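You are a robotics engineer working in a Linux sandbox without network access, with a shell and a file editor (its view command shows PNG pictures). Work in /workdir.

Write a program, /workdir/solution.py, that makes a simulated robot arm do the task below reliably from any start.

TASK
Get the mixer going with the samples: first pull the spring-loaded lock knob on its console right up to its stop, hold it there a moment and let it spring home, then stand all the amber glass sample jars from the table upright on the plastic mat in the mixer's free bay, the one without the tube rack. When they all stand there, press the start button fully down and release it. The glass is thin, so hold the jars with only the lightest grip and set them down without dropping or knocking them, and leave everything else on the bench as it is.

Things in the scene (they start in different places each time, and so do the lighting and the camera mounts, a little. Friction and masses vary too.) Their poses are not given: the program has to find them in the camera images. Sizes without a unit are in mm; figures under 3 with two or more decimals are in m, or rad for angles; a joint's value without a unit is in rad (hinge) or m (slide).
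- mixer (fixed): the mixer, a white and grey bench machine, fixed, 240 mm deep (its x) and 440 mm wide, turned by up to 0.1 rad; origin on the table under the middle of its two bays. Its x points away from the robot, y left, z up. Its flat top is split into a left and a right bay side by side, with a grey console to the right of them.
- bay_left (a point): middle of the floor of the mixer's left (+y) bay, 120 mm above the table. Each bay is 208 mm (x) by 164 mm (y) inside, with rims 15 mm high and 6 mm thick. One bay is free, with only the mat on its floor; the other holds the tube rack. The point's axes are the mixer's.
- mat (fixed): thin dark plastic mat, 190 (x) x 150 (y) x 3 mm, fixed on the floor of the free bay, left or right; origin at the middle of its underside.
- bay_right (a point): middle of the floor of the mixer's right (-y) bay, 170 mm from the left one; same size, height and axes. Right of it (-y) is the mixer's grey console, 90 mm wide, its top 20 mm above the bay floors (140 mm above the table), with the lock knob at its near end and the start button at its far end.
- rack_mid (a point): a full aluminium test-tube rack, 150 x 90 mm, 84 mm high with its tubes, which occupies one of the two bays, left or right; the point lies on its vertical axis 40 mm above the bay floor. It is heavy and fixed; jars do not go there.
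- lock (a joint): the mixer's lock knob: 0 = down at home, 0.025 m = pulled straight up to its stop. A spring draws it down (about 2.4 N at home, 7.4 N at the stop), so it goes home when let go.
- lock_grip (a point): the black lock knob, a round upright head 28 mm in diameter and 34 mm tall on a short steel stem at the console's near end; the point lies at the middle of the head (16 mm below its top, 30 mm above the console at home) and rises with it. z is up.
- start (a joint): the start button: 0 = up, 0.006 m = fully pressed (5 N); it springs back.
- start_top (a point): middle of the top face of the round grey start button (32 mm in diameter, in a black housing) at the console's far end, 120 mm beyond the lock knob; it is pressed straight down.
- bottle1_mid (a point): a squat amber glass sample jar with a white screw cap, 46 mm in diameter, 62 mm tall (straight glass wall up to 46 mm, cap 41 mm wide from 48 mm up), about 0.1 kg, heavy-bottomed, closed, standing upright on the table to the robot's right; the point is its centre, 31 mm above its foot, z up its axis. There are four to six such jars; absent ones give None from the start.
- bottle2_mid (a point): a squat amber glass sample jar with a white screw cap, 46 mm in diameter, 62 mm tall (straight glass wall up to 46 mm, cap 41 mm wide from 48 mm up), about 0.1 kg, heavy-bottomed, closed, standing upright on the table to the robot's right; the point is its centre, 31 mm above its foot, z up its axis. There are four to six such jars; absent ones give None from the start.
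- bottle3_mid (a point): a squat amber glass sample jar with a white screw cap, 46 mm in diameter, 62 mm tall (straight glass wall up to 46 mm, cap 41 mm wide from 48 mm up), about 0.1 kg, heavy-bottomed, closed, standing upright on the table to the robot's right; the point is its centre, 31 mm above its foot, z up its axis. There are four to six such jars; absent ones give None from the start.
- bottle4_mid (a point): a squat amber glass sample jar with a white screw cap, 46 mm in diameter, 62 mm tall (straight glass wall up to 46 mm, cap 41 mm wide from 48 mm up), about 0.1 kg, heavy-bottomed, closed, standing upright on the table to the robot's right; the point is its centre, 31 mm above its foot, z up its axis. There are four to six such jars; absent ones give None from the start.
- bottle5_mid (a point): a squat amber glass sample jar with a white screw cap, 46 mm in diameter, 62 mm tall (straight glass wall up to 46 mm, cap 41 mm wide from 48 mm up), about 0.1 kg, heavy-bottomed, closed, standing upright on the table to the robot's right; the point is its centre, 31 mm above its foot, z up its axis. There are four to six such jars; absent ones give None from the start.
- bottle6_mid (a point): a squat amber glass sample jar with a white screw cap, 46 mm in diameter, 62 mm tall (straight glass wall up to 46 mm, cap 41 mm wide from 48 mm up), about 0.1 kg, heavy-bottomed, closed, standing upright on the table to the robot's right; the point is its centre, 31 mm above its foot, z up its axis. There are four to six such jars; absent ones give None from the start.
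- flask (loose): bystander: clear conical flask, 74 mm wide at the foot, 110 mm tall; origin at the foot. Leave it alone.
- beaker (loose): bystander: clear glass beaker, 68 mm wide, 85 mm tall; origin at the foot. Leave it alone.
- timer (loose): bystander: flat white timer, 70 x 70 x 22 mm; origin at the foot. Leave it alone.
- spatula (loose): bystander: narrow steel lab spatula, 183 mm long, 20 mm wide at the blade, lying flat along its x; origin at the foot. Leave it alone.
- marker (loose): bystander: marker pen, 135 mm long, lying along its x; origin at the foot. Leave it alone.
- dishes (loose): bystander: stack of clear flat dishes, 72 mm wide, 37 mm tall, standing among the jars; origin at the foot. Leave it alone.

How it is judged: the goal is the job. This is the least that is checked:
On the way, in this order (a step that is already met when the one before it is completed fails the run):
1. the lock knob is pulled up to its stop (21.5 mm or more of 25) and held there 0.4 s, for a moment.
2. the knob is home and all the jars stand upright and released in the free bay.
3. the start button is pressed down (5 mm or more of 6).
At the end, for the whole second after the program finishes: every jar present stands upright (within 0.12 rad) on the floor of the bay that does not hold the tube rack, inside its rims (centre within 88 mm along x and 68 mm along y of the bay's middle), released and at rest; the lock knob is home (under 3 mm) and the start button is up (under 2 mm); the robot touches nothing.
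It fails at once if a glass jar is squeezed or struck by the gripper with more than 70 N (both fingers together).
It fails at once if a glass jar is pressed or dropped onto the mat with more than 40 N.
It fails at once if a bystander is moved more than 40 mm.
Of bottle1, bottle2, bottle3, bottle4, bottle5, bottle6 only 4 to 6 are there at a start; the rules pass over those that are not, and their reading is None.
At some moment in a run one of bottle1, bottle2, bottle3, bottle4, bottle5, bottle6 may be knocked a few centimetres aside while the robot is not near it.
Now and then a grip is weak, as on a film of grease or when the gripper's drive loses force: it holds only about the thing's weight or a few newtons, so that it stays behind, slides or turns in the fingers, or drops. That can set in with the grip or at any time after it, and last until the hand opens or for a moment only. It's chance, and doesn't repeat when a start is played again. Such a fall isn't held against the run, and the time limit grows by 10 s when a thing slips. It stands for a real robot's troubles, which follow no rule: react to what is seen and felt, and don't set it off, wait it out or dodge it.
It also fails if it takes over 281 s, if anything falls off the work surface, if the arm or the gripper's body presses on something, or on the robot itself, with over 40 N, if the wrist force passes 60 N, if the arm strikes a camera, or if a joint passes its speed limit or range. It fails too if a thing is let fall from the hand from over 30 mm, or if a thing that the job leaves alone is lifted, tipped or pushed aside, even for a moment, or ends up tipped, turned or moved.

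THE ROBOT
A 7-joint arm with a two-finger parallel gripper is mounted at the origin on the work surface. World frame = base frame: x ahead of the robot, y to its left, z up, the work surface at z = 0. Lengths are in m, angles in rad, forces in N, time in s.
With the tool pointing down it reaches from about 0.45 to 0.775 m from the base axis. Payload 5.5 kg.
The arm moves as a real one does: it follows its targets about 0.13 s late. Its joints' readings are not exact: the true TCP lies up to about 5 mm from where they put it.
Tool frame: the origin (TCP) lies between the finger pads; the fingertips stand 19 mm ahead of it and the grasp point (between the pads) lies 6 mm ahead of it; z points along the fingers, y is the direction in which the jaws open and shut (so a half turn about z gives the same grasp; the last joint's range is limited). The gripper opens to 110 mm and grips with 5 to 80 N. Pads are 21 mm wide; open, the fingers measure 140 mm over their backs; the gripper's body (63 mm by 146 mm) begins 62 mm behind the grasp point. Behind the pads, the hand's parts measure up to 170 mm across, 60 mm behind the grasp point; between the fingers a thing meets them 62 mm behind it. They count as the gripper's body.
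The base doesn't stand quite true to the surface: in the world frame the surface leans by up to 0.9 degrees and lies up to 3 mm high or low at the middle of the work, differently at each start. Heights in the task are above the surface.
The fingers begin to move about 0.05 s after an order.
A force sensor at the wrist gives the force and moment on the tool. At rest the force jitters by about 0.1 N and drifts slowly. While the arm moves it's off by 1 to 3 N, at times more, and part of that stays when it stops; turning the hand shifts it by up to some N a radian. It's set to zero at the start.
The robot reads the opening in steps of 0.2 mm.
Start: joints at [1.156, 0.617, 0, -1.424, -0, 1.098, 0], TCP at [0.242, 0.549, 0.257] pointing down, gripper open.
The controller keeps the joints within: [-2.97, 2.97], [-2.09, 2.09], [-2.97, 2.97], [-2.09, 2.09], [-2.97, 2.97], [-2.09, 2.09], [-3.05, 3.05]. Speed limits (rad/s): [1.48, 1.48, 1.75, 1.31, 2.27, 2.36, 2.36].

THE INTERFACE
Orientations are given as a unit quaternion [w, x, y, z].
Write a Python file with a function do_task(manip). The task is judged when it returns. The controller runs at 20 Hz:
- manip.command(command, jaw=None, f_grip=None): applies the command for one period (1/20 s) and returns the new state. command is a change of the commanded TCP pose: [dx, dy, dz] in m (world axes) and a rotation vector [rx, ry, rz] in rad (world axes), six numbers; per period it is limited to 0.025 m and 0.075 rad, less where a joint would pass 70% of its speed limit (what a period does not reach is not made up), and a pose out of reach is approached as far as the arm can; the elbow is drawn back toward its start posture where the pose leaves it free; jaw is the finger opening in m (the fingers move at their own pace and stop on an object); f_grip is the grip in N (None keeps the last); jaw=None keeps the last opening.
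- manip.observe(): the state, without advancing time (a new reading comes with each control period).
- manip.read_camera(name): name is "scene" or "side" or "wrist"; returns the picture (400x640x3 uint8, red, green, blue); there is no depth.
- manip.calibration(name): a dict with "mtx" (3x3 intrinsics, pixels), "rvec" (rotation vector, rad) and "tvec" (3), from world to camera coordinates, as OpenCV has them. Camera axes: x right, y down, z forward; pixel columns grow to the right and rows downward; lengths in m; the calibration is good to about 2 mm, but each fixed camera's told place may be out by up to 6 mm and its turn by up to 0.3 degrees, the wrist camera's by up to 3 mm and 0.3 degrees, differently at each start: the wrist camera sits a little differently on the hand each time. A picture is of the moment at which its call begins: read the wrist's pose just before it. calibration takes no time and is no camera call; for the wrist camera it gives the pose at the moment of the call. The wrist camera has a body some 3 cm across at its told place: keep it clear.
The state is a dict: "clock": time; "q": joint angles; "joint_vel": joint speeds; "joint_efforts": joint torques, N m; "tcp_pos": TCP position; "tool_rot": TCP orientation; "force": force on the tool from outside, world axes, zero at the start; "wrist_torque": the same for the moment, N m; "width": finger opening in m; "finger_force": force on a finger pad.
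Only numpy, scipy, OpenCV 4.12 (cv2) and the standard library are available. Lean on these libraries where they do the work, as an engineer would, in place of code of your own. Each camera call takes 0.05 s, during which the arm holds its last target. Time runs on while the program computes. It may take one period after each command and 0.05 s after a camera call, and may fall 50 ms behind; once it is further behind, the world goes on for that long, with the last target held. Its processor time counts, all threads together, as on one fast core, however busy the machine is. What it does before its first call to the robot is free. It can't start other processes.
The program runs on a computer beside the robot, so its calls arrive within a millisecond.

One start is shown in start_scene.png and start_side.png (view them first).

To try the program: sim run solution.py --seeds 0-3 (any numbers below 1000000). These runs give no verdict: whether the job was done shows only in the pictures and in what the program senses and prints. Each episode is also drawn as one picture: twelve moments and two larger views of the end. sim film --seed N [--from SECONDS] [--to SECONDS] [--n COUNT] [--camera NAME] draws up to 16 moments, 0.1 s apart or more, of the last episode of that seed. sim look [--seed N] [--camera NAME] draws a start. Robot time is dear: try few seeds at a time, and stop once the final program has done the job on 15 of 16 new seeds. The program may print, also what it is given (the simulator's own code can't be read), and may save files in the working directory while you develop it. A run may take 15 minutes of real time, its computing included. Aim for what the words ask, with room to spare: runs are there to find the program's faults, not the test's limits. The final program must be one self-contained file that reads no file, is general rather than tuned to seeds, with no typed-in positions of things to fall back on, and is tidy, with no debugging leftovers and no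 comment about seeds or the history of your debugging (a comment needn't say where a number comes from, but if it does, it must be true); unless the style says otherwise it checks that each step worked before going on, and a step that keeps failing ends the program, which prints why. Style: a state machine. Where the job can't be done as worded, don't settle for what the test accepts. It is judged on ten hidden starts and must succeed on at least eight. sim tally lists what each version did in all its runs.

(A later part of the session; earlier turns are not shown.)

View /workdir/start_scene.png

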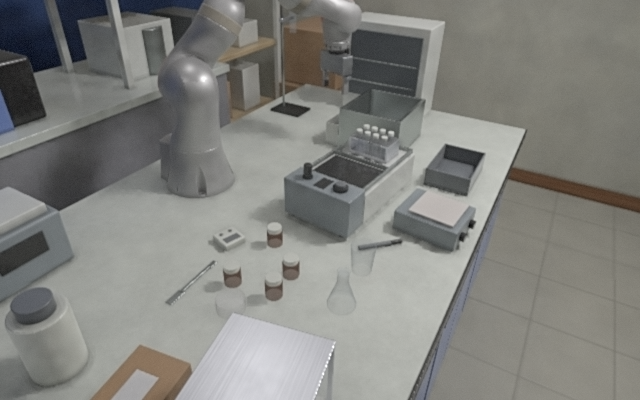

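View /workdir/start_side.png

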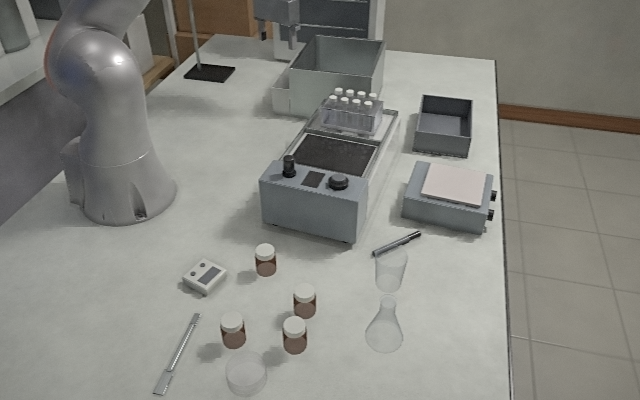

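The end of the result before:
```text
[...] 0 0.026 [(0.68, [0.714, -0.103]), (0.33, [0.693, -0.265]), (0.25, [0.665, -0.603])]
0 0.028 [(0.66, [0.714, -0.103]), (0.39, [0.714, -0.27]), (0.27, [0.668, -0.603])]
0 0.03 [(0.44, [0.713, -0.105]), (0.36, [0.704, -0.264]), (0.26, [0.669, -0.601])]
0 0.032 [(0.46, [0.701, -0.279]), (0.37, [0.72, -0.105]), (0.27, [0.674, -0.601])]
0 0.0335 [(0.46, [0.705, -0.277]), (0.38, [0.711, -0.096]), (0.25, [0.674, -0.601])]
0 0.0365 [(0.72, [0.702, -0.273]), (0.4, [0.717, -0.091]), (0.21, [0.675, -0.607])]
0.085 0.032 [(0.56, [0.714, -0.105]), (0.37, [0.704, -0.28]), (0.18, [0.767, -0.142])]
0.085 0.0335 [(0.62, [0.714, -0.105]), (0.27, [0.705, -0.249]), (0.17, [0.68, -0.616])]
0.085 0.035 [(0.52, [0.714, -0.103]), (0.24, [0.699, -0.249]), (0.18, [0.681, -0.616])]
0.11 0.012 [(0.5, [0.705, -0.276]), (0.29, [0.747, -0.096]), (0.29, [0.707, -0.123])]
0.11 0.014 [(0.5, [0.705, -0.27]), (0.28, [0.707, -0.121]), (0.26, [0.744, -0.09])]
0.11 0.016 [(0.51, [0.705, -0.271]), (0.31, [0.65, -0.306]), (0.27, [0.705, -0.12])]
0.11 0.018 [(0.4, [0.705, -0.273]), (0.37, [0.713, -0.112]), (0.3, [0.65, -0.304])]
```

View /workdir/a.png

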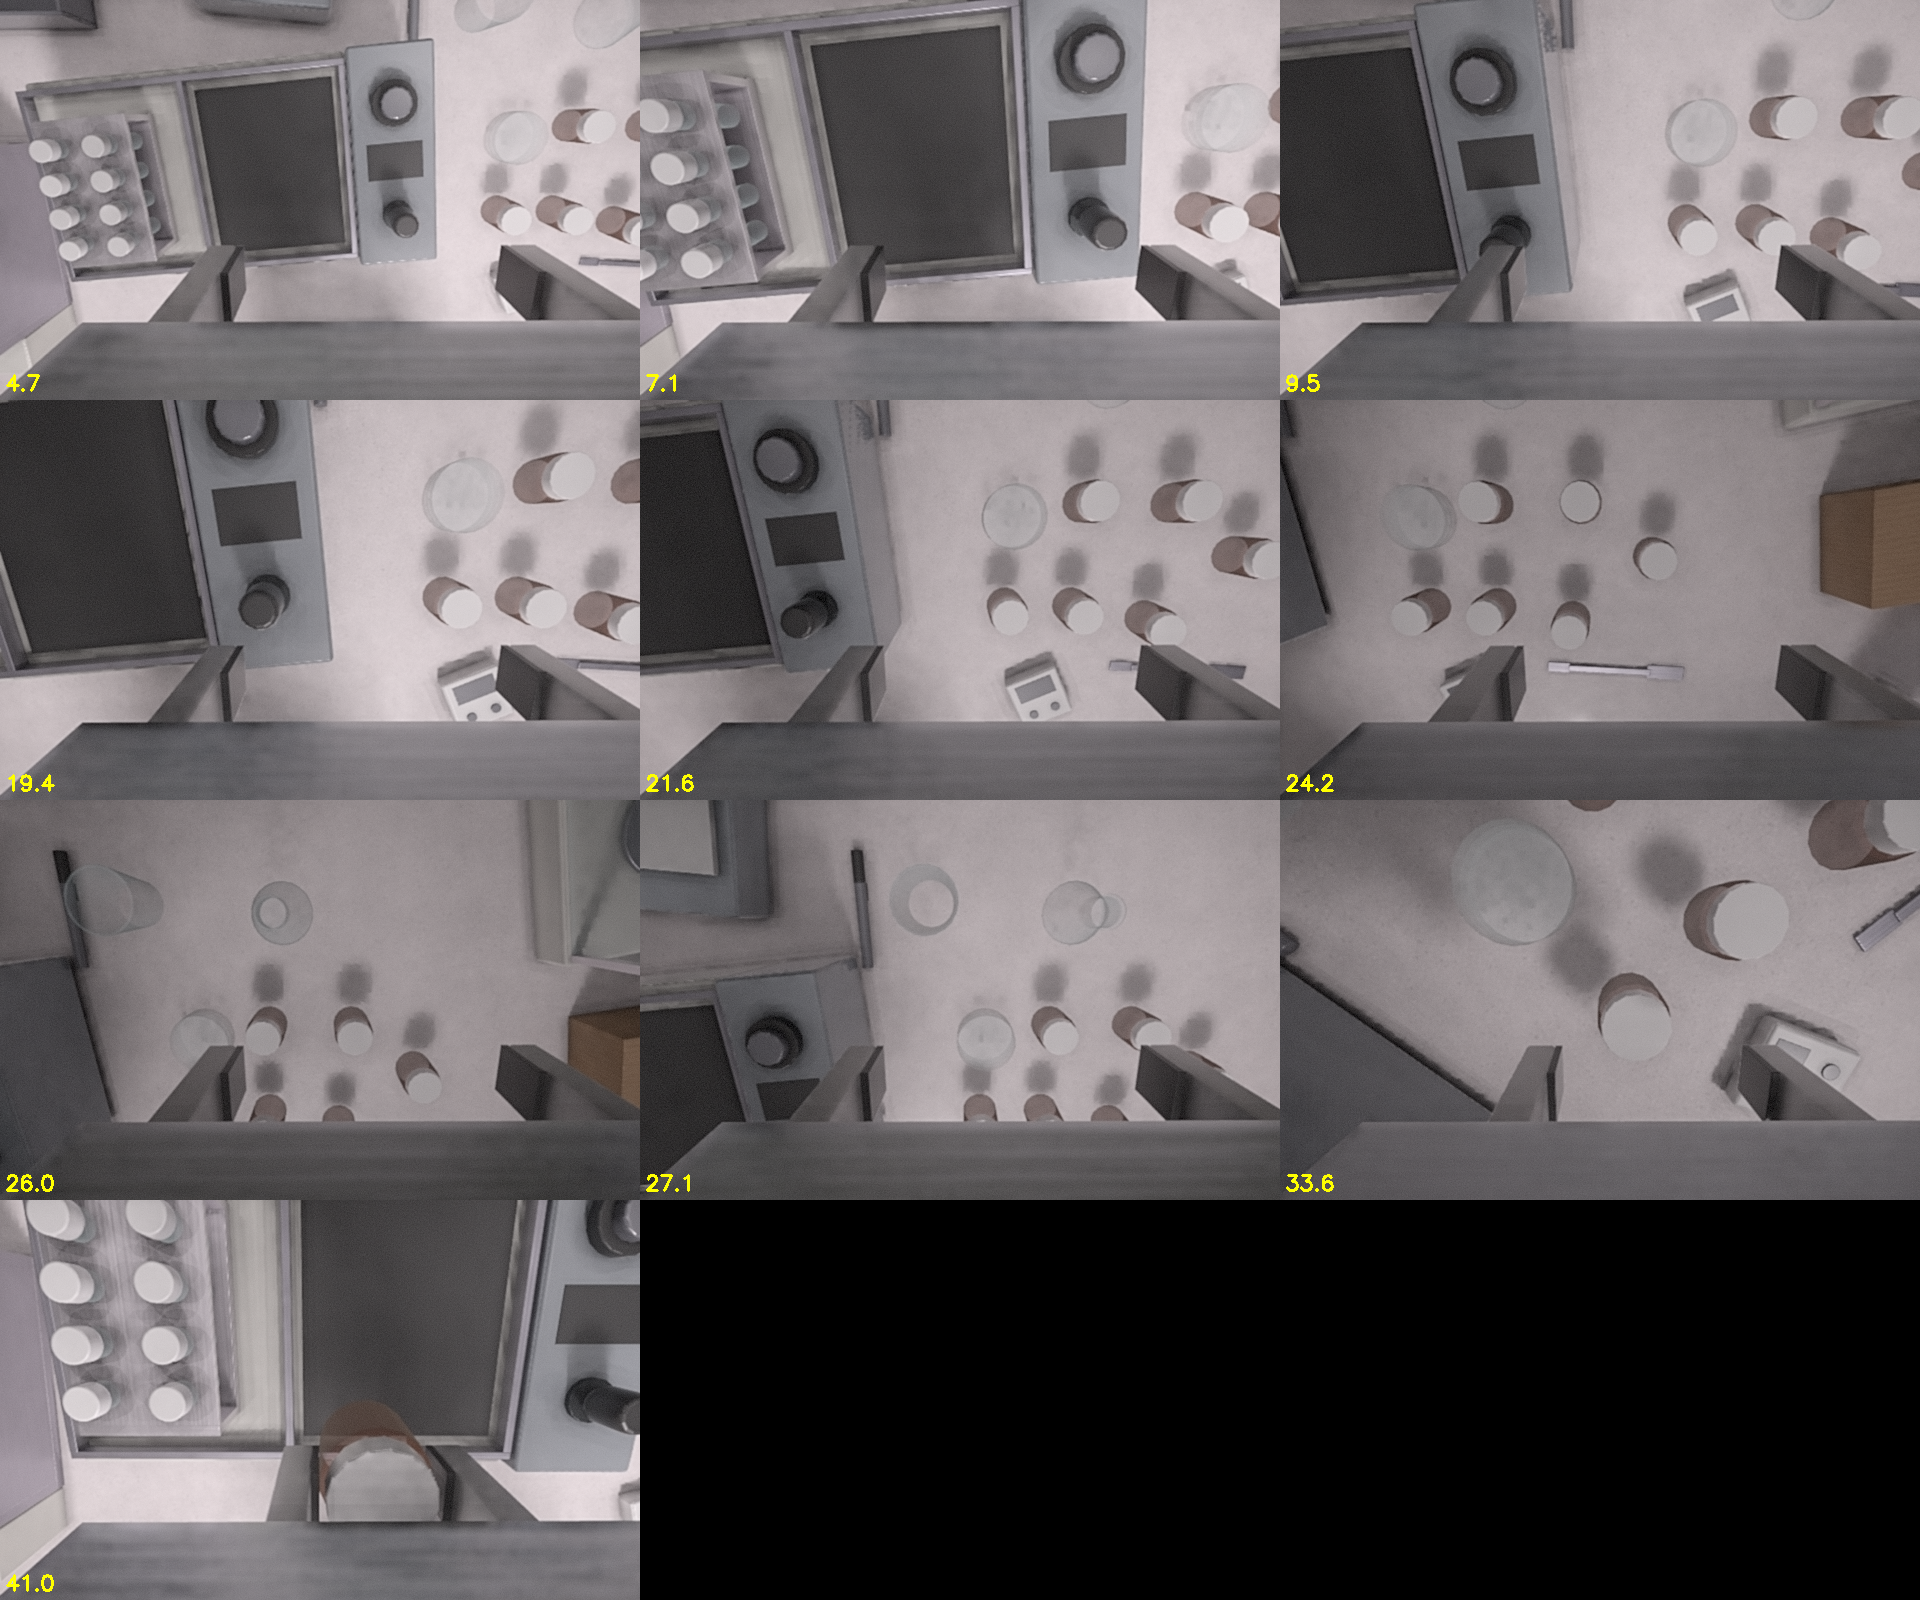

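```bash
cd /workdir; python3 - <<'E'
s=open('solution.py').read()
def rep(a,b):
    global s
    assert s.count(a)==1,a
    s=s.replace(a,b)
rep('''GLASS_R, DISHES_H, BEAKER_H, FLASK_H, FLASK_NECK_R = 0.036, 0.037, 0.085, 0.110, 0.020
''','''GLASSWARE = {       # radius of the foot, radius of the top, height
    "flask": (0.0365, 0.015, 0.110), "beaker": (0.027, 0.0335, 0.085), "dishes": (0.0355, 0.0355, 0.037)}
''')
rep('''SLOTS = [(x, y) for x in (-0.062, 0.0, 0.062) for y in (0.041, -0.041)]
MAX_FAILURES = 4
''','''RIGHTING_TILT = np.pi / 4
SLOTS = np.array([(x, y, 0.0) for y in (0.041, -0.041) for x in (0.062, 0.0, -0.062)])
ENOUGH_ROOM = 0.005
MAX_FAILURES, MAX_FRUITLESS_MOVES = 4, 8
''')
rep('''RIGHT_LOOKOUTS = np.array([[0.49, -0.13, 0.32], [0.49, -0.40, 0.32]])
FAR_LOOKOUTS = np.array([[0.64, -0.34, 0.32], [0.64, -0.16, 0.32]])''','''RIGHT_LOOKOUTS = np.array([[0.49, -0.15, 0.34], [0.49, -0.38, 0.34]])
FAR_LOOKOUTS = np.array([[0.63, -0.34, 0.34], [0.63, -0.16, 0.34]])''')
rep('''def cylinder(foot, radius, height):
    return np.concatenate([circle(foot + UP * z, radius) for z in np.linspace(0, height, 7)])
''','''def cone(foot, foot_radius, top_radius, height):
    """Points on the side and top of an upright round thing."""
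    rings = np.r_[np.linspace((0, foot_radius), (height, top_radius), 7), [(height, top_radius / 2)]]
    return np.concatenate([circle(foot + UP * z, radius) for z, radius in rings])
''')
rep('''def at_height(''','''def azimuth(point):
    return np.arctan2(point[1], point[0])


def within_quarter_turn(angle, reference):
    """The angle, or its opposite, whichever lies nearer the reference."""
    return reference + (angle - reference + np.pi / 2) % np.pi - np.pi / 2


def at_height(''')
rep("cylinder(KNOB_TOP * [1, 1, 0], KNOB_D / 2, KNOB_TOP[2])","cone(KNOB_TOP * [1, 1, 0], KNOB_D / 2, KNOB_D / 2, KNOB_TOP[2])")
rep("cylinder(BUTTON_TOP * [1, 1, 0], 0.024, BUTTON_TOP[2])","cone(BUTTON_TOP * [1, 1, 0], 0.025, 0.022, BUTTON_TOP[2])")
rep("cylinder(-UP * WALL_TOP / 2, JAR_R, JAR_H)","cone(-UP * WALL_TOP / 2, JAR_R, JAR_R, JAR_H)")
rep('''        for part in parts:
            fill_hull(self.clear''','''        if state["finger_force"] > 1:
            parts.append(lattice([-0.03, 0.03], [-0.028, 0.028], [-0.03, 0.07]))      # a held jar
        for part in parts:
            fill_hull(self.clear''')
i=s.index("def find_glassware"); j=s.index("# ---------------------------------------------------------------- the arm")
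s=s[:i]+'''def align_cap(jar, views):
    """A standing jar placed more exactly, by the rim of its cap as well as by the amber."""
    if not jar.standing:
        return jar
    ambers = [view.amber for view in views]
    rim = ring_edges(UP * (JAR_H - WALL_TOP / 2), CAP_R - 0.0003)
    area = amber_fit(jar, views, ambers)[1] + 1
    free = 3 if len(views) > 1 else 2

    def moved(values):
        return Jar(np.r_[values, jar.centre[free:]])

    values = jar.centre[:free]
    for blur in (2.0, 1.0):
        def score(v):
            edges = np.mean([view.edge_strength(moved(v).centre + rim, blur) for view in views])
            return edges + 0.3 * amber_fit(moved(v), views, ambers)[0] / area
        values = climb(score, values, [0.001, 0.001, -0.003][:free])[0]
    return moved(values)


def undisturbed(jars, view):
    """Whether the amber of these jars, as far as it is in sight, still shows where it should."""
    amber = view.amber.copy()
    for jar in jars:
        fill_hull(amber, view.project(jar.centre + JAR_CAP @ jar.axes.T), 0)
    return all(amber_fit(jar, [view], [amber])[0] > -60 for jar in jars)


def find_glassware(views, table, jars):
    """Obstacle points on the clear flask, beaker and dishes, whose feet and tops show as faint rings."""
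    cell, shape, corner = 0.0015, (400, 400), at_height(views[0].tcp - [0.2, 0.47, 0], table)
    vacant = np.ones(shape[::-1], np.float32)

    def occupy(point, radius):
        cv2.circle(vacant, np.int32((point - corner)[:2] / cell).tolist(), int(radius / cell), 0, -1)

    def ring_map(radius, z):
        ring = ring_edges(np.zeros(3), radius, 128)
        maps = [match_edges(view.edge_field(corner + UP * z, shape, cell, 2.0), ring, cell) for view in views]
        return np.sort(maps, axis=0)[-2:].mean(axis=0)

    for jar in jars:
        occupy(jar.centre, 2 * JAR_R)
    maps = {name: ring_map(foot_r, 0.0) + ring_map(top_r, height) for name, (foot_r, top_r, height) in GLASSWARE.items()}
    points = []
    while maps:
        name = max(maps, key=lambda each: (maps[each] * vacant).max())
        print(name, (maps[name] * vacant).max(), end=" ")  #DEV
        foot = corner + np.r_[cv2.minMaxLoc(maps.pop(name) * vacant)[3], 0] * cell
        print(foot.round(3))  #DEV
        occupy(foot, 0.06)
        points.append(cone(foot, *GLASSWARE[name]))
    return np.concatenate(points)


'''+s[j:]
rep("    def amber(self):","    @cached_property\n    def amber(self):")
rep("from dataclasses import dataclass\n","from dataclasses import dataclass\nfrom functools import cached_property\n")
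rep("from collections import Counter","from collections import Counter, deque")
rep("ambers = [view.amber() for view in views]","ambers = [view.amber.copy() for view in views]")
rep("    return jars\n","    return [align_cap(jar, views) for jar in jars]\n")
s=s[:s.index("# ---------------------------------------------------------------- the arm")]+'''# ---------------------------------------------------------------- the arm

class Arm:
    """Smooth, force-guarded moves of the hand."""

    def __init__(self, manip):
        self.manip = manip
        self.state = manip.observe()
        self.pos, self.axes = self.tcp, tool_axes(self.state)      # the commanded pose
        self.mount_error = np.zeros(3)

    @property
    def tcp(self):
        return np.array(self.state["tcp_pos"])

    @property
    def width(self):
        return self.state["width"]

    @property
    def force(self):
        return np.array(self.state["force"])

    def step(self, shift=(0, 0, 0), twist=(0, 0, 0), **gripper):
        self.state = self.manip.command(np.r_[shift, twist], **gripper)
        self.pos = self.pos + shift
        self.axes = Rotation.from_rotvec(twist).as_matrix() @ self.axes

    def wait(self, seconds):
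        """Holds still; returns the mean force meanwhile."""
        forces = []
        for _ in range(round(seconds / PERIOD)):
            self.step()
            forces.append(self.force)
        return np.mean(forces, axis=0)

    def yield_to_contact(self):
        """Takes back the part of the command that the arm has not yet followed."""
        self.step(self.tcp - self.pos)

    def settle(self):
        """Waits, touching nothing, until the hand is at rest."""
        for _ in range(20):
            tcp, axes = self.tcp, tool_axes(self.state)
            self.step()
            if np.linalg.norm(self.tcp - tcp) < 0.00012 and np.abs(tool_axes(self.state) - axes).max() < 0.0006:
                break
        self.pos, self.axes = self.tcp, tool_axes(self.state)

    def glide(self, pos, axes=None, speed=0.25, bump=12.0, alarm=lambda: False):
        """Moves in a straight line. Stops and returns False on a bump or an alarm."""
        shift = pos - self.pos
        twist = np.zeros(3) if axes is None else Rotation.from_matrix(axes @ self.axes.T).as_rotvec()
        length = np.linalg.norm(shift)
        seconds = max(length / speed, np.linalg.norm(twist) / 0.75, np.sqrt(4 * length), 0.15)
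        progress = (1 - np.cos(np.linspace(0, np.pi, int(seconds / PERIOD) + 2))) / 2
        recent = deque([self.force], maxlen=6)
        for part in np.diff(progress):
            self.step(shift * part, twist * part)
            if np.linalg.norm(self.force - recent[0]) > bump:
                self.yield_to_contact()
                return False
            if alarm():
                return False
            recent.append(self.force)
        return True

    def go(self, pos, axes=None, speed=0.25):
        """Moves through free space and comes to rest."""
        for _ in range(3):
            if not self.glide(pos, axes, speed):
                raise Abort(f"the hand met something at {self.tcp.round(3)}")
            self.settle()
            if np.linalg.norm(self.tcp - pos) < 0.001 and (axes is None or np.abs(self.axes - axes).max() < 0.01):
                return
        raise Abort(f"the hand cannot reach {pos.round(3)}")

    def feel(self, shift, speed, threshold, rest):
        """Creeps until the force against the move is threshold above rest; False if it never is."""
        length = np.linalg.norm(shift)
        count = int(length / (speed * PERIOD)) + 1
        for _ in range(count):
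            self.step(shift / count)
            if (rest - self.force) @ shift > threshold * length:
                return True
        return False

    def release(self, opening):
        self.step(jaw=opening)
        self.wait(0.3)
        self.settle()

    def grip(self, size, force):
        """Closes the fingers slowly on a thing of the given size; returns the opening they stop at."""
        for opening in np.arange(self.width, size - 0.004, -0.0015):
            self.step(jaw=opening, f_grip=force)
        self.wait(0.1)
        self.step(jaw=0.0, f_grip=force)
        self.wait(0.2)
        return self.width

    def shot(self):
        state, calibration = self.manip.observe(), self.manip.calibration("wrist")
        return self.manip.read_camera("wrist"), calibration, state

    def view(self):
        return View(*self.shot(), self.mount_error)


# ---------------------------------------------------------------- planning grasps

@dataclass
class Grasp:
    """The hand on a jar, either where the jar is or where it is to go."""
    jar: Jar
    yaw: float
    tilt: float
    depth: float                # from the jar's centre back along the fingers to the TCP
    opening: float
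    room: float = 0.0

    @property
    def axes(self):
        return hand_down(self.yaw, self.tilt)

    @property
    def tcp(self):
        return self.backed_off(0.0)

    def backed_off(self, distance):
        return self.jar.centre - self.axes[:, 2] * (self.depth + distance)

    def measured(self, obstacles):
        near = obstacles[np.argsort(flat_distance(obstacles, self.jar.centre))[:1500]]
        self.room = clearance(self.tcp, self.axes, self.opening, near)
        return self


def first_roomy(grasps):
    """The first of the grasps that has enough room, or else the one that has the most."""
    return max(grasps, key=lambda grasp: min(grasp.room, ENOUGH_ROOM))


def grasp_standing(jar, obstacles):
    """From above, on the glass wall if there is room for the fingers, else on the cap."""
    def best(hold, opening):
        grasps = [Grasp(jar, yaw, 0.0, hold + TIP - WALL_TOP / 2, opening).measured(obstacles)
                  for yaw in np.radians(np.arange(-90, 91, 10))]
        return max(grasps, key=lambda grasp: min(grasp.room, 0.015) - 0.001 * abs(grasp.yaw))

    return first_roomy([best(WALL_HOLD, JAR_OPENING), best(WALL_HOLD, JAR_OPENING - 0.007),
                        best(CAP_HOLD, 2 * CAP_R + 0.011)])


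def grasp_lying(jar, obstacles, may_tilt):
    """Across the jar. Leaning towards its cap, so as to right it, if the arm can; else from above."""
    radial = azimuth(jar.centre)
    yaw = within_quarter_turn(jar.heading, radial)
    grasps = []
    if may_tilt and abs(yaw - radial) > np.pi / 3:
        grasps.append(Grasp(jar, yaw, RIGHTING_TILT * np.cos(yaw - jar.heading), GRASP_POINT + 0.004, JAR_OPENING))
    grasps += [Grasp(jar, yaw + flip, 0.0, GRASP_POINT + lift, opening)
               for lift in (0.002, 0.007) for opening in (JAR_OPENING, JAR_OPENING - 0.008)
               for flip in ((0.0, -np.copysign(np.pi, yaw - radial)) if abs(yaw - radial) > 0.8 else (0.0,))]
    return first_roomy([grasp.measured(obstacles) for grasp in grasps])


def set_down_at(place, yaw, grasp, obstacles):
    """The grasp as it will be with its jar set down at place; a leaning grasp has righted the jar."""
    lying = not grasp.jar.standing and not grasp.tilt
    jar = Jar(place + UP * JAR_R, grasp.jar.heading + yaw - grasp.yaw if lying else None)
    goal = Grasp(jar, yaw, -grasp.tilt, grasp.depth, grasp.opening - 0.002).measured(obstacles)
    beside = obstacles[obstacles[:, 2] > place[2] + 0.004]
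    goal.room = min(goal.room, flat_distance(beside, place).min() - (0.040 if lying else JAR_R))
    return goal


# ---------------------------------------------------------------- the job

class Job:
    """Each state is a method that returns the next state, or None at the end."""

    def __init__(self, manip):
        self.arm = Arm(manip)
        self.failures = Counter()
        self.mixer = None
        self.glassware = None
        self.first_places = []      # where the jars stood at first
        self.jars = []              # the jars as last seen, but for the one being moved
        self.most_placed = 0
        self.fruitless_moves = 0
        self.grasp = self.goal = None

    def run(self):
        state = self.find_mixer
        try:
            while state:
                print(f"{self.arm.state['clock']:6.1f} s  {state.__name__}")
                state = state()
            print("Done.")
        except Abort as reason:
            print(f"Stopped in {state.__name__}: {reason}.")

    def retry(self, state, reason):
        self.failures[reason] += 1
        if self.failures[reason] >= MAX_FAILURES:
            raise Abort(f"{reason}, {MAX_FAILURES} times")
        print(f"          {reason}")
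        return state

    # ---- getting about

    @property
    def cruise(self):
        """TCP height at which a jar clears everything on the way, even if it hangs by its cap."""
        highest = KNOB_TOP[2] if self.mixer.free_y < self.mixer.rack_y else RACK_TOP
        return self.mixer.origin[2] + highest + JAR_H + TIP + 0.005

    def rise(self):
        if self.arm.pos[2] < self.cruise - 0.002:
            self.arm.go(at_height(self.arm.pos, self.cruise), speed=0.2)

    def travel(self, pos, axes, opening=None):
        """Goes up, across and down to a pose, changing the opening of the fingers up there."""
        self.rise()
        self.arm.step(jaw=opening)
        self.arm.go(at_height(pos, max(pos[2], self.cruise)), axes)
        if pos[2] < self.cruise:
            self.arm.go(pos, speed=0.2)

    def look_from(self, lookouts, opening=FULL_OPEN):
        views = []
        for lookout in lookouts:
            self.travel(lookout, hand_down(0), opening)
            views.append(self.arm.view())
        return views

    def bay_lookouts(self):
        return self.mixer.mat + [[-0.04, 0.06, 0.22], [-0.04, -0.11, 0.22]]

    # ---- the mixer and its lock

    def find_mixer(self):
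        arm = self.arm
        arm.step(jaw=FULL_OPEN)
        arm.go(at_height(arm.pos, FRONT_LOOKOUT[2]))
        arm.go(FRONT_LOOKOUT, hand_down(0))
        shots = [arm.shot()]
        rough = spot_mixer(View(*shots[0], arm.mount_error))
        for y in (0.08, -0.08):
            arm.go(rough.world([-0.045, y, 0.16]))
            shots.append(arm.shot())
        arm.mount_error = find_mount_error([View(*shot, np.zeros(3)) for shot in shots])
        self.mixer, quality = refine_mixer(rough, [View(*shot, arm.mount_error) for shot in shots])
        print(self.mixer, quality, arm.mount_error)  #DEV
        if quality < 0.4:
            return self.retry(self.find_mixer, "the mixer's console was not recognised")
        return self.pull_lock

    def pull_lock(self):
        arm, opening = self.arm, KNOB_D + 0.024
        self.travel(self.mixer.world(KNOB_TOP) + UP * (TIP + 0.008), hand_down(self.mixer.yaw), opening)
        if arm.feel(-UP * (0.008 + PAD_LENGTH), 0.025, 5.0, arm.force):
            arm.yield_to_contact()
            return self.retry(self.find_mixer, "the fingers met something beside the lock knob")
        arm.settle()
        rest, home = arm.wait(0.2), arm.tcp[2]
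        held = (abs(arm.grip(KNOB_D, KNOB_GRIP) - KNOB_D) < 0.004
                and (arm.feel(UP * (KNOB_TRAVEL - 0.004), 0.02, KNOB_STOP_FORCE, rest)
                     or arm.feel(UP * 0.010, 0.003, KNOB_STOP_FORCE, rest))
                and all((rest - arm.wait(0.1))[2] > 0.75 * KNOB_STOP_FORCE for _ in range(10))
                and arm.tcp[2] - home > KNOB_TRAVEL - 0.002)
        print("knob", (arm.force - rest).round(1), arm.tcp[2] - home, arm.width)  #DEV
        arm.release(opening)
        return self.check_lock if held else self.retry(self.pull_lock, "the lock knob was not held at its stop")

    def check_lock(self):
        view, = self.look_from([self.mixer.world([-0.07, -0.07, 0.16])])
        home, pulled = (view.edge_strength(ring_edges(self.mixer.world(KNOB_TOP + UP * lift), 0.012))
                        for lift in (0.0, KNOB_TRAVEL))
        print("home", home, pulled)  #DEV
        return self.first_survey if home > pulled else self.retry(self.pull_lock, "the lock knob did not spring home")

    # ---- looking for jars and choosing the next move

    def reachable_jars(self, views):
        return [jar for jar in find_jars(views, self.mixer) if 0.39 < np.linalg.norm(jar.centre[:2]) < 0.78]

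    def on_table(self, jar):
        return jar.bottom[2] < self.mixer.origin[2] - CONSOLE_H / 2

    def on_mat(self, jar):
        return jar.standing and np.all(np.abs(self.mixer.from_mat(jar.bottom)) < [0.073, 0.053, 0.012])

    def in_slot(self, jar):
        return self.on_mat(jar) and flat_distance(SLOTS, self.mixer.from_mat(jar.bottom)).min() < 0.008

    def obstacles(self, but=None):
        jars = [jar.points() for jar in self.jars if jar is not but]
        return np.concatenate([self.mixer.points(), self.glassware] + jars)

    def first_survey(self):
        views = self.look_from(np.r_[RIGHT_LOOKOUTS, FAR_LOOKOUTS])
        self.jars = self.reachable_jars(views)
        if len(self.jars) < FEWEST_JARS:
            return self.retry(self.first_survey, "too few jars were seen")
        self.first_places = [jar.bottom for jar in self.jars]
        self.glassware = find_glassware(views, np.median(self.first_places, axis=0)[2], self.jars)
        return self.choose

    def survey(self):
        lookouts = np.r_[self.bay_lookouts(), RIGHT_LOOKOUTS]
        views = self.look_from(lookouts if self.arm.pos[1] > self.mixer.origin[1] else lookouts[::-1])
        self.jars = self.reachable_jars(views)
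        if len(self.jars) < len(self.first_places):
            self.jars = self.reachable_jars(views + self.look_from(np.r_[FAR_LOOKOUTS, [FRONT_LOOKOUT]]))
        return self.choose

    def choose(self):
        for jar in self.jars:  #DEV
            print("      ", jar.bottom.round(4), jar.heading, self.mixer.from_mat(jar.bottom).round(4) if jar.bottom[2] > .05 else "")  #DEV
        if all(self.on_mat(jar) for jar in self.jars):
            if len(self.jars) < len(self.first_places):
                return self.retry(self.survey, "a jar is missing")
            return self.press_start

        placed = sum(self.in_slot(jar) for jar in self.jars)
        if placed > self.most_placed:
            self.most_placed, self.fruitless_moves = placed, 0
            self.failures.clear()
        self.fruitless_moves += 1
        if self.fruitless_moves > MAX_FRUITLESS_MOVES:
            raise Abort(f"{MAX_FRUITLESS_MOVES} moves in a row brought no further jar into the bay")

        def urgency(grasp):
            """Jars astray on the mixer come first, those lying on the table last, else the nearest."""
            return (grasp.room > 0.001, not self.on_table(grasp.jar), grasp.jar.standing,
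                    min(grasp.room, ENOUGH_ROOM), -flat_distance(grasp.tcp, self.mixer.origin))

        self.grasp = max((self.plan_grasp(jar) for jar in self.jars if not self.in_slot(jar)), key=urgency)
        self.jars = [jar for jar in self.jars if jar is not self.grasp.jar]
        self.goal = self.plan_goal()
        print("plan", self.grasp, self.goal)  #DEV
        return self.pick

    def plan_grasp(self, jar):
        if jar.standing:
            return grasp_standing(jar, self.obstacles(but=jar))
        return grasp_lying(jar, self.obstacles(but=jar), may_tilt=self.on_table(jar))

    def plan_goal(self):
        """A slot on the mat for a standing jar if one is free; else clear table, where the jars stood."""
        obstacles, grasp, mixer = self.obstacles(), self.grasp, self.mixer
        if grasp.jar.standing:
            goal = first_roomy([set_down_at(mixer.mat + turn(mixer.yaw) @ slot, mixer.yaw, grasp, obstacles)
                                for slot in SLOTS])
            if goal.room > 0.002:
                return goal
        middle = np.mean(self.first_places, axis=0)
        goals = []
        for a, b in itertools.combinations_with_replacement(self.first_places, 2):
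            place = (a + b) / 2
            yaw = within_quarter_turn(azimuth(place) + np.pi / 2, grasp.yaw)
            goals.append(set_down_at(place, yaw, grasp, obstacles))
        return max(goals, key=lambda g: min(g.room, 0.025) - 0.05 * flat_distance(g.jar.centre, middle))

    # ---- moving a jar

    def neighbours(self, jar):
        return [other for other in self.jars
                if flat_distance(other.centre, jar.centre) < 0.14 and self.on_table(other) == self.on_table(jar)]

    def empty_handed(self):
        return self.arm.width < 2 * CAP_R - 0.008

    def pick(self):
        arm, grasp = self.arm, self.grasp
        above = JAR_H - WALL_TOP / 2 + TIP + 0.007 - grasp.depth      # the fingertips are just clear of the jar
        self.travel(grasp.backed_off(above + 0.035), grasp.axes, grasp.opening + 0.015)
        view = arm.view()
        arm.step(jaw=grasp.opening)
        jar = align_cap(refine_jar(grasp.jar, [view], [view.amber]), [view])
        fit, area = amber_fit(jar, [view], [view.amber])
        print("pick", (jar.centre - grasp.jar.centre).round(4), jar.heading, fit, area)  #DEV
        if (fit <= 0.2 * area or flat_distance(jar.centre, grasp.jar.centre) > 0.008
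                or not undisturbed(self.neighbours(jar) + [jar], view)):
            return self.retry(self.survey, "a jar was no longer where it had been seen")
        grasp.jar = jar
        arm.go(grasp.backed_off(above))
        if arm.feel(grasp.tcp - arm.pos, 0.025, 4.0, arm.force):
            arm.yield_to_contact()
            return self.retry(self.survey, "the fingers met something beside a jar")
        arm.settle()
        if not 2 * CAP_R - 0.003 < arm.grip(2 * CAP_R, JAR_GRIP) < 2 * JAR_R + 0.004:
            arm.release(grasp.opening)
            return self.retry(self.survey, "the fingers did not close on a jar")
        return self.carry

    def carry(self):
        arm, goal = self.arm, self.goal
        for pos, axes in ((arm.pos, None), (goal.tcp, goal.axes)):
            arrived = arm.glide(at_height(pos, self.cruise), axes, speed=0.16, alarm=self.empty_handed)
            if self.empty_handed():
                return self.lost_jar
            if not arrived:
                raise Abort("the jar met something on its way")
        arm.go(at_height(goal.tcp, self.cruise), goal.axes)
        if self.on_table(goal.jar) or undisturbed(self.neighbours(goal.jar), arm.view()):
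            return self.place
        return self.retry(self.review_bay, "a jar in the bay has moved")

    def review_bay(self):
        """With a jar in hand, looks over the bay again and chooses another place for it."""
        seen = self.reachable_jars(self.look_from(self.bay_lookouts() - [0.02, 0, 0], opening=None))
        self.jars = [jar for jar in self.jars if self.on_table(jar)] + [jar for jar in seen if not self.on_table(jar)]
        self.goal = self.plan_goal()
        return self.carry

    def place(self):
        arm, goal = self.arm, self.goal
        slack = JAR_H - WALL_HOLD       # the jar may have slid this far down in the fingers
        if not arm.glide(goal.tcp + UP * slack, speed=0.12, bump=5.0, alarm=self.empty_handed):
            if self.empty_handed():
                return self.lost_jar
            return self.retry(self.review_bay, "the jar met something above its place")
        arm.settle()
        rest = arm.wait(0.1)
        landed = arm.feel(-UP * (slack + 0.008), 0.016, 1.8, rest)
        print("place", landed, (arm.tcp - goal.tcp).round(4), (arm.force - rest).round(1), arm.width)  #DEV
        arm.yield_to_contact()
        if self.empty_handed():
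            return self.lost_jar
        arm.release(goal.opening)
        return self.survey if landed else self.retry(self.survey, "the jar was not felt to land")

    def lost_jar(self):
        self.arm.settle()
        return self.retry(self.survey, "a jar slipped from the fingers")

    # ---- the start button

    def press_start(self):
        arm = self.arm
        self.travel(self.mixer.world(BUTTON_TOP) + UP * (TIP + 0.008), hand_down(self.mixer.yaw), 0.0)
        rest = arm.wait(0.3)
        touched = arm.feel(-UP * 0.016, 0.006, 0.8, rest)
        top = arm.tcp[2]
        pressed = (touched and arm.feel(-UP * (BUTTON_TRAVEL + 0.004), 0.003, BUTTON_STOP_FORCE, rest)
                   and (arm.wait(0.4) - rest)[2] > BUTTON_STOP_FORCE and top - arm.tcp[2] > BUTTON_TRAVEL - 0.0012)
        print("button", top - TIP - self.mixer.world(BUTTON_TOP)[2], (arm.force - rest).round(1), top - arm.tcp[2])  #DEV
        arm.feel(UP * 0.012, 0.02, np.inf, rest)
        self.rise()
        return None if pressed else self.retry(self.press_start, "the start button did not go fully down")


def do_task(manip):
    Job(manip).run()
'''
open('solution.py','w').write(s)
E
dev/run.sh 5,8,0 > o.txt; cat o.txt | cut -c1-260
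```

```text
seed 5: stopped at 94.40 s: the force at the wrist passed 60 N (94.4 s, 4.38 s of it while the program computed)
  peaks (forces smoothed over 0.04 s; joint_speed as a share of its limit): {'wrist_N': 67.13, 'joint_speed': 0.69}
  printed:
       0.0 s  find_mixer
    Mixer(origin=array([0.5213553 , 0.02136007, 0.14060273]), yaw=np.float64(-0.03943561204091969), free_y=0.303) 0.6557594635149342 [ 0.00031258  0.00090662 -0.00171781]
       6.2 s  pull_lock
    knob [  5.8  -8.9 -23.5] 0.02529911322478043 0.02745
      15.7 s  check_lock
    home 0.6320621155458332 0.166983416421311
      17.6 s  first_survey
    beaker 1.4054356 [ 0.723 -0.122 -0.004]
    dishes 1.2649276 [ 0.443 -0.158 -0.004]
    flask 1.0691848 [ 0.707 -0.291 -0.004]
      22.6 s  choose
           [ 0.4912 -0.4451 -0.0046] None 
           [ 0.5534 -0.3542 -0.0047] None 
           [ 0.5538 -0.1626 -0.0016] None 
           [ 0.4287 -0.2484 -0.0032] None 
    plan Grasp(jar=Jar(centre=array([ 0.55383405, -0.16262856,  0.0214366 ]), heading=None), yaw=np.float64(0.0), tilt=0.0, depth=0.023, opening=0.062, room=np.float64(0.0513966638721381)) Grasp(jar=Jar(centre=array([0.59686943, 0.36264824, 0.14660273]), headi
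      22.6 s  pick
    pick [ 0.0008 -0.0001  0.    ] None 1078.2386 1255.0
      30.4 s  carry
      35.5 s  place
    place True [0.     0.0001 0.0043] [-1.3 -0.9 10.7] 0.045899999999999996
      39.2 s  survey
      45.9 s  choose
           [0.5967 0.3617 0.1273] None [0.0619 0.0401 0.0037]
           [ 0.4913 -0.4447 -0.0039] None 
           [ 0.5525 -0.3522  0.0025] None 
           [ 0.4286 -0.2484 -0.0015] None 
    plan Grasp(jar=Jar(centre=array([ 0.42858246, -0.24835239,  0.02154372]), heading=None), yaw=np.float64(0.5235987755982988), tilt=0.0, depth=0.023, opening=0.062, room=np.float64(0.01794026669647937)) Grasp(jar=Jar(centre=array([0.53491763, 0.36509262, 0.1
      45.9 s  pick
    pick [0.0012 0.0007 0.    ] None 1099.6176 1236.0
      53.3 s  carry
      59.0 s  place
    place True [0.     0.0001 0.0115] [-1.9 -0.9  5.6] 0.04545
      62.2 s  survey
      68.8 s  choose
           [0.6128 0.3251 0.1267] None [0.0794 0.0041 0.0031]
           [ 0.4911 -0.445  -0.0047] None 
           [ 0.5532 -0.3519  0.0025] None 
           [0.5354 0.3645 0.1275] None [0.0005 0.0404 0.0039]
    plan Grasp(jar=Jar(centre=array([0.61282758, 0.32507074, 0.14968002]), heading=None), yaw=np.float64(0.0), tilt=0.0, depth=0.023, opening=0.062, room=np.float64(0.02189693077190287)) Grasp(jar=Jar(centre=array([0.59686943, 0.36264824, 0.14660273]), heading
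      68.8 s  pick
    pick [0.0002 0.0008 0.    ] None 1225.4265 1275.0
      77.4 s  carry
      78.9 s  place
    place True [0.0001 0.0001 0.003 ] [-1.8 -1.4 11.7] 0.045675
      82.7 s  survey
      89.5 s  choose
           [0.5971 0.3617 0.1282] None [0.0623 0.0401 0.0046]
           [0.5345 0.3949 0.0366] None 
           [ 0.4909 -0.4451 -0.005 ] None 
           [ 0.5532 -0.352   0.0025] None 
    plan Grasp(jar=Jar(centre=array([0.53451276, 0.39492345, 0.0596413 ]), heading=None), yaw=np.float64(-0.17453292519943295), tilt=0.0, depth=0.046000000000000006, opening=0.052000000000000005, room=np.float64(0.012446291998242189)) Grasp(jar=Jar(centre=arra
      89.5 s  pick
    data/r_21854236.pkl
seed 8: ran (141.07 s, 7.47 s of it while the program computed)
  peaks (forces smoothed over 0.04 s; joint_speed as a share of its limit): {'wrist_N': 22.16, 'joint_speed': 0.69}
  printed:
       0.0 s  find_mixer
    Mixer(origin=array([0.52467436, 0.03213588, 0.13987808]), yaw=np.float64(0.06467956067338874), free_y=0.303) 0.6641788207194464 [-0.00242651 -0.00089876  0.00051202]
       6.1 s  pull_lock
    knob [  6.1   6.2 -20.7] 0.025249963073458392 0.02745
      15.5 s  check_lock
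    home 0.5984812328006626 0.13980804581024148
      17.4 s  first_survey
    dishes 1.4373679 [ 0.546 -0.26   0.   ]
    beaker 1.342452 [ 0.711 -0.11   0.   ]
    flask 1.0499299 [ 0.713 -0.282  0.   ]
      22.5 s  choose
           [ 0.5002 -0.4286  0.0012] None 
           [ 0.4332 -0.3455  0.0007] None 
           [ 0.5559 -0.165  -0.0025] None 
           [ 4.297e-01 -1.937e-01 -3.000e-04] None 
    plan Grasp(jar=Jar(centre=array([ 0.5559197 , -0.16503594,  0.02054715]), heading=None), yaw=np.float64(0.3490658503988659), tilt=0.0, depth=0.023, opening=0.062, room=np.float64(0.015436240935769945)) Grasp(jar=Jar(centre=array([0.56431046, 0.37942392, 0.
      22.5 s  pick
    pick [0.0003 0.0003 0.    ] None 1264.4935 1341.0
      30.2 s  carry
      35.4 s  place
    place True [ 0.0001  0.0001 -0.0035] [-1.5 -0.8 11. ] 0.045899999999999996
      39.6 s  survey
      46.5 s  choose
           [0.5739 0.4136 0.012 ] None 
           [ 0.5006 -0.4282  0.0035] None 
           [0.5654 0.3779 0.1217] None [ 0.063   0.0394 -0.0011]
           [ 0.4331 -0.3455  0.0021] None 
           [ 0.4312 -0.1936  0.0061] None 
    plan Grasp(jar=Jar(centre=array([ 0.43119895, -0.19362611,  0.02909732]), heading=None), yaw=np.float64(0.0), tilt=0.0, depth=0.023, opening=0.062, room=np.float64(0.06070301147904494)) Grasp(jar=Jar(centre=array([0.5024401 , 0.37541658, 0.14587808]), head
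      46.5 s  pick
    pick [0.0012 0.0017 0.    ] None 1089.0138 1321.0
      54.3 s  carry
      59.6 s  place
    place True [0.0001 0.0001 0.0045] [-1.4 -1.6 10.8] 0.045675
      63.4 s  survey
      74.6 s  choose
           [0.5653 0.378  0.121 ] None [ 0.0629  0.0395 -0.0019]
           [0.5015 0.3738 0.1218] None [-0.001   0.0395 -0.001 ]
           [ 0.5    -0.429   0.0019] None 
           [ 0.4333 -0.3453  0.0026] None 
    plan Grasp(jar=Jar(centre=array([ 0.43334141, -0.34533318,  0.02557547]), heading=None), yaw=np.float64(0.0), tilt=0.0, depth=0.023, opening=0.062, room=np.float64(0.040403597175884765)) Grasp(jar=Jar(centre=array([0.44056974, 0.37140925, 0.14587808]), hea
      74.6 s  pick
    pick [0.0016 0.0008 0.    ] None 1190.5698 1294.0
      82.9 s  carry
      89.2 s  place
    place True [0.     0.0001 0.0012] [-1.1 -1.1 11.4] 0.04545
      93.1 s  survey
     104.5 s  choose
           [0.5655 0.3779 0.1212] None [ 0.0631  0.0395 -0.0016]
           [0.5015 0.3739 0.122 ] None [-0.0011  0.0395 -0.0009]
           [0.4407 0.3701 0.1228] None [-0.062   0.0397 -0.0001]
           [ 0.5    -0.4288  0.0015] None 
    plan Grasp(jar=Jar(centre=array([ 0.49995842, -0.42876884,  0.02454307]), heading=None), yaw=np.float64(0.0), tilt=0.0, depth=0.023, opening=0.062, room=np.float64(0.08121236506241589)) Grasp(jar=Jar(centre=array([0.56961048, 0.29759538, 0.14587808]), head
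     104.5 s  pick
    pick [0.0023 0.0007 0.    ] None 1115.6293 1290.0
     113.3 s  carry
     119.7 s  place
    place True [0.     0.0001 0.006 ] [-1.1  0.5  9.8] 0.04545
     123.3 s  survey
     130.1 s  choose
           [0.5653 0.378  0.1222] None [ 0.0629  0.0395 -0.0007]
           [0.5693 0.2959 0.1225] None [ 0.0616 -0.0427 -0.0003]
           [0.4406 0.3702 0.1224] None [-0.0621  0.0398 -0.0005]
           [0.5016 0.3739 0.1227] None [-0.0009  0.0395 -0.0002]
     130.1 s  press_start
    button 0.00044573928602020807 [-5.4 -0.7 17.4] 0.006089309122911085
    Done.
    data/r_21866091.pkl
seed 0: ran (118.42 s, 4.58 s of it while the program computed)
  peaks (forces smoothed over 0.04 s; joint_speed as a share of its limit): {'wrist_N': 27.42, 'joint_speed': 0.7}
  printed:
       0.0 s  find_mixer
    Mixer(origin=array([ 0.50254319, -0.00330508,  0.14145048]), yaw=np.float64(-0.08285392141570257), free_y=0.133) 0.6709471498991921 [-0.00319977  0.00122631  0.00082927]
       6.2 s  pull_lock
    knob [  5.7  -9.7 -25.4] 0.025312399195409147 0.02745
      15.9 s  check_lock
    home 0.5960737967297819 0.19163105363934943
      17.7 s  first_survey
    dishes 1.2919636 [ 0.56  -0.344  0.002]
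    flask 1.0400698 [ 0.726 -0.266  0.002]
    beaker 0.97739947 [ 0.69  -0.121  0.002]
      22.8 s  choose
           [ 0.5045 -0.425  -0.0008] None 
           [ 0.4383 -0.3417  0.0006] None 
           [ 0.4226 -0.1611  0.0038] None 
           [ 0.5544 -0.1702  0.0024] None 
    plan Grasp(jar=Jar(centre=array([ 0.55436406, -0.17015277,  0.02538618]), heading=None), yaw=np.float64(0.0), tilt=0.0, depth=0.023, opening=0.062, room=np.float64(0.029631558692126768)) Grasp(jar=Jar(centre=array([0.57873059, 0.16496696, 0.14745048]), hea
      22.8 s  pick
    pick [ 0.0016 -0.0007  0.    ] None 1195.1587 1339.0
      30.3 s  carry
      34.1 s  place
    place True [0.0001 0.0001 0.0029] [-2.1 -1.  11.7] 0.045899999999999996
      37.8 s  survey
      44.0 s  choose
           [0.5773 0.1656 0.1288] None [0.0605 0.0415 0.0043]
           [ 0.4384 -0.3415  0.0006] None 
           [ 0.5048 -0.4248 -0.0008] None 
           [ 0.4229 -0.1608  0.0031] None 
    plan Grasp(jar=Jar(centre=array([ 0.42288772, -0.16078023,  0.02610324]), heading=None), yaw=np.float64(0.0), tilt=0.0, depth=0.023, opening=0.062, room=np.float64(0.031206235140623664)) Grasp(jar=Jar(centre=array([0.51694328, 0.17009803, 0.14745048]), hea
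      44.0 s  pick
    pick [ 0.001  -0.0003  0.    ] None 1140.493 1352.0
      51.6 s  carry
      55.5 s  place
    place True [0.0001 0.0001 0.0036] [-1.7 -0.6 11. ] 0.04545
      59.1 s  survey
      65.0 s  choose
           [0.5776 0.1659 0.1283] None [0.0608 0.0418 0.0038]
           [0.5159 0.1708 0.1301] None [-0.0011  0.0416  0.0056]
           [ 0.4385 -0.3415  0.0008] None 
           [ 0.4416 -0.416  -0.001 ] None 
    plan Grasp(jar=Jar(centre=array([ 0.43846446, -0.34149074,  0.02383213]), heading=None), yaw=np.float64(-0.6981317007977318), tilt=0.0, depth=0.023, opening=0.062, room=np.float64(0.01789151971087863)) Grasp(jar=Jar(centre=array([0.45515597, 0.17522909, 0.
      65.0 s  pick
    pick [ 0.0012 -0.0007  0.    ] None 1172.1698 1355.0
      72.0 s  carry
      76.9 s  place
    place True [0.     0.0001 0.0028] [-1.6 -1.1 10.6] 0.04545
      80.6 s  survey
      86.6 s  choose
           [0.5773 0.1657 0.1285] None [0.0605 0.0416 0.004 ]
           [0.4556 0.1759 0.1306] None [-0.0616  0.0417  0.0062]
           [0.5158 0.1707 0.1303] None [-0.0012  0.0415  0.0058]
           [ 0.4413 -0.4163 -0.0014] None 
    plan Grasp(jar=Jar(centre=array([ 0.44126672, -0.41626834,  0.02155347]), heading=None), yaw=np.float64(0.0), tilt=0.0, depth=0.023, opening=0.062, room=np.float64(0.07584843629102772)) Grasp(jar=Jar(centre=array([0.57194434, 0.08324825, 0.14745048]), head
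      86.6 s  pick
    pick [0.0011 0.     0.    ] None 1260.7963 1357.0
      93.4 s  carry
      98.3 s  place
    place True [0.0001 0.0001 0.0004] [-1.2 -0.3 11. ] 0.045899999999999996
     102.1 s  survey
     108.4 s  choose
           [0.5719 0.0842 0.1275] None [ 0.0619 -0.0401  0.003 ]
           [0.5772 0.1655 0.1289] None [0.0605 0.0414 0.0045]
           [0.4545 0.1757 0.1276] None [-0.0627  0.0414  0.0032]
           [0.5158 0.1706 0.1301] None [-0.0012  0.0415  0.0056]
     108.4 s  press_start
    button 0.0025160936034789583 [-5.6  1.1 19. ] 0.006074200943604696
    Done.
    data/r_21858664.pkl
seed 0 drawn, picture: /workdir/pics/film_11_0.png
seed 5 drawn, picture: /workdir/pics/film_11_5.png
seed 8 drawn, picture: /workdir/pics/film_11_8.png
3 run
```

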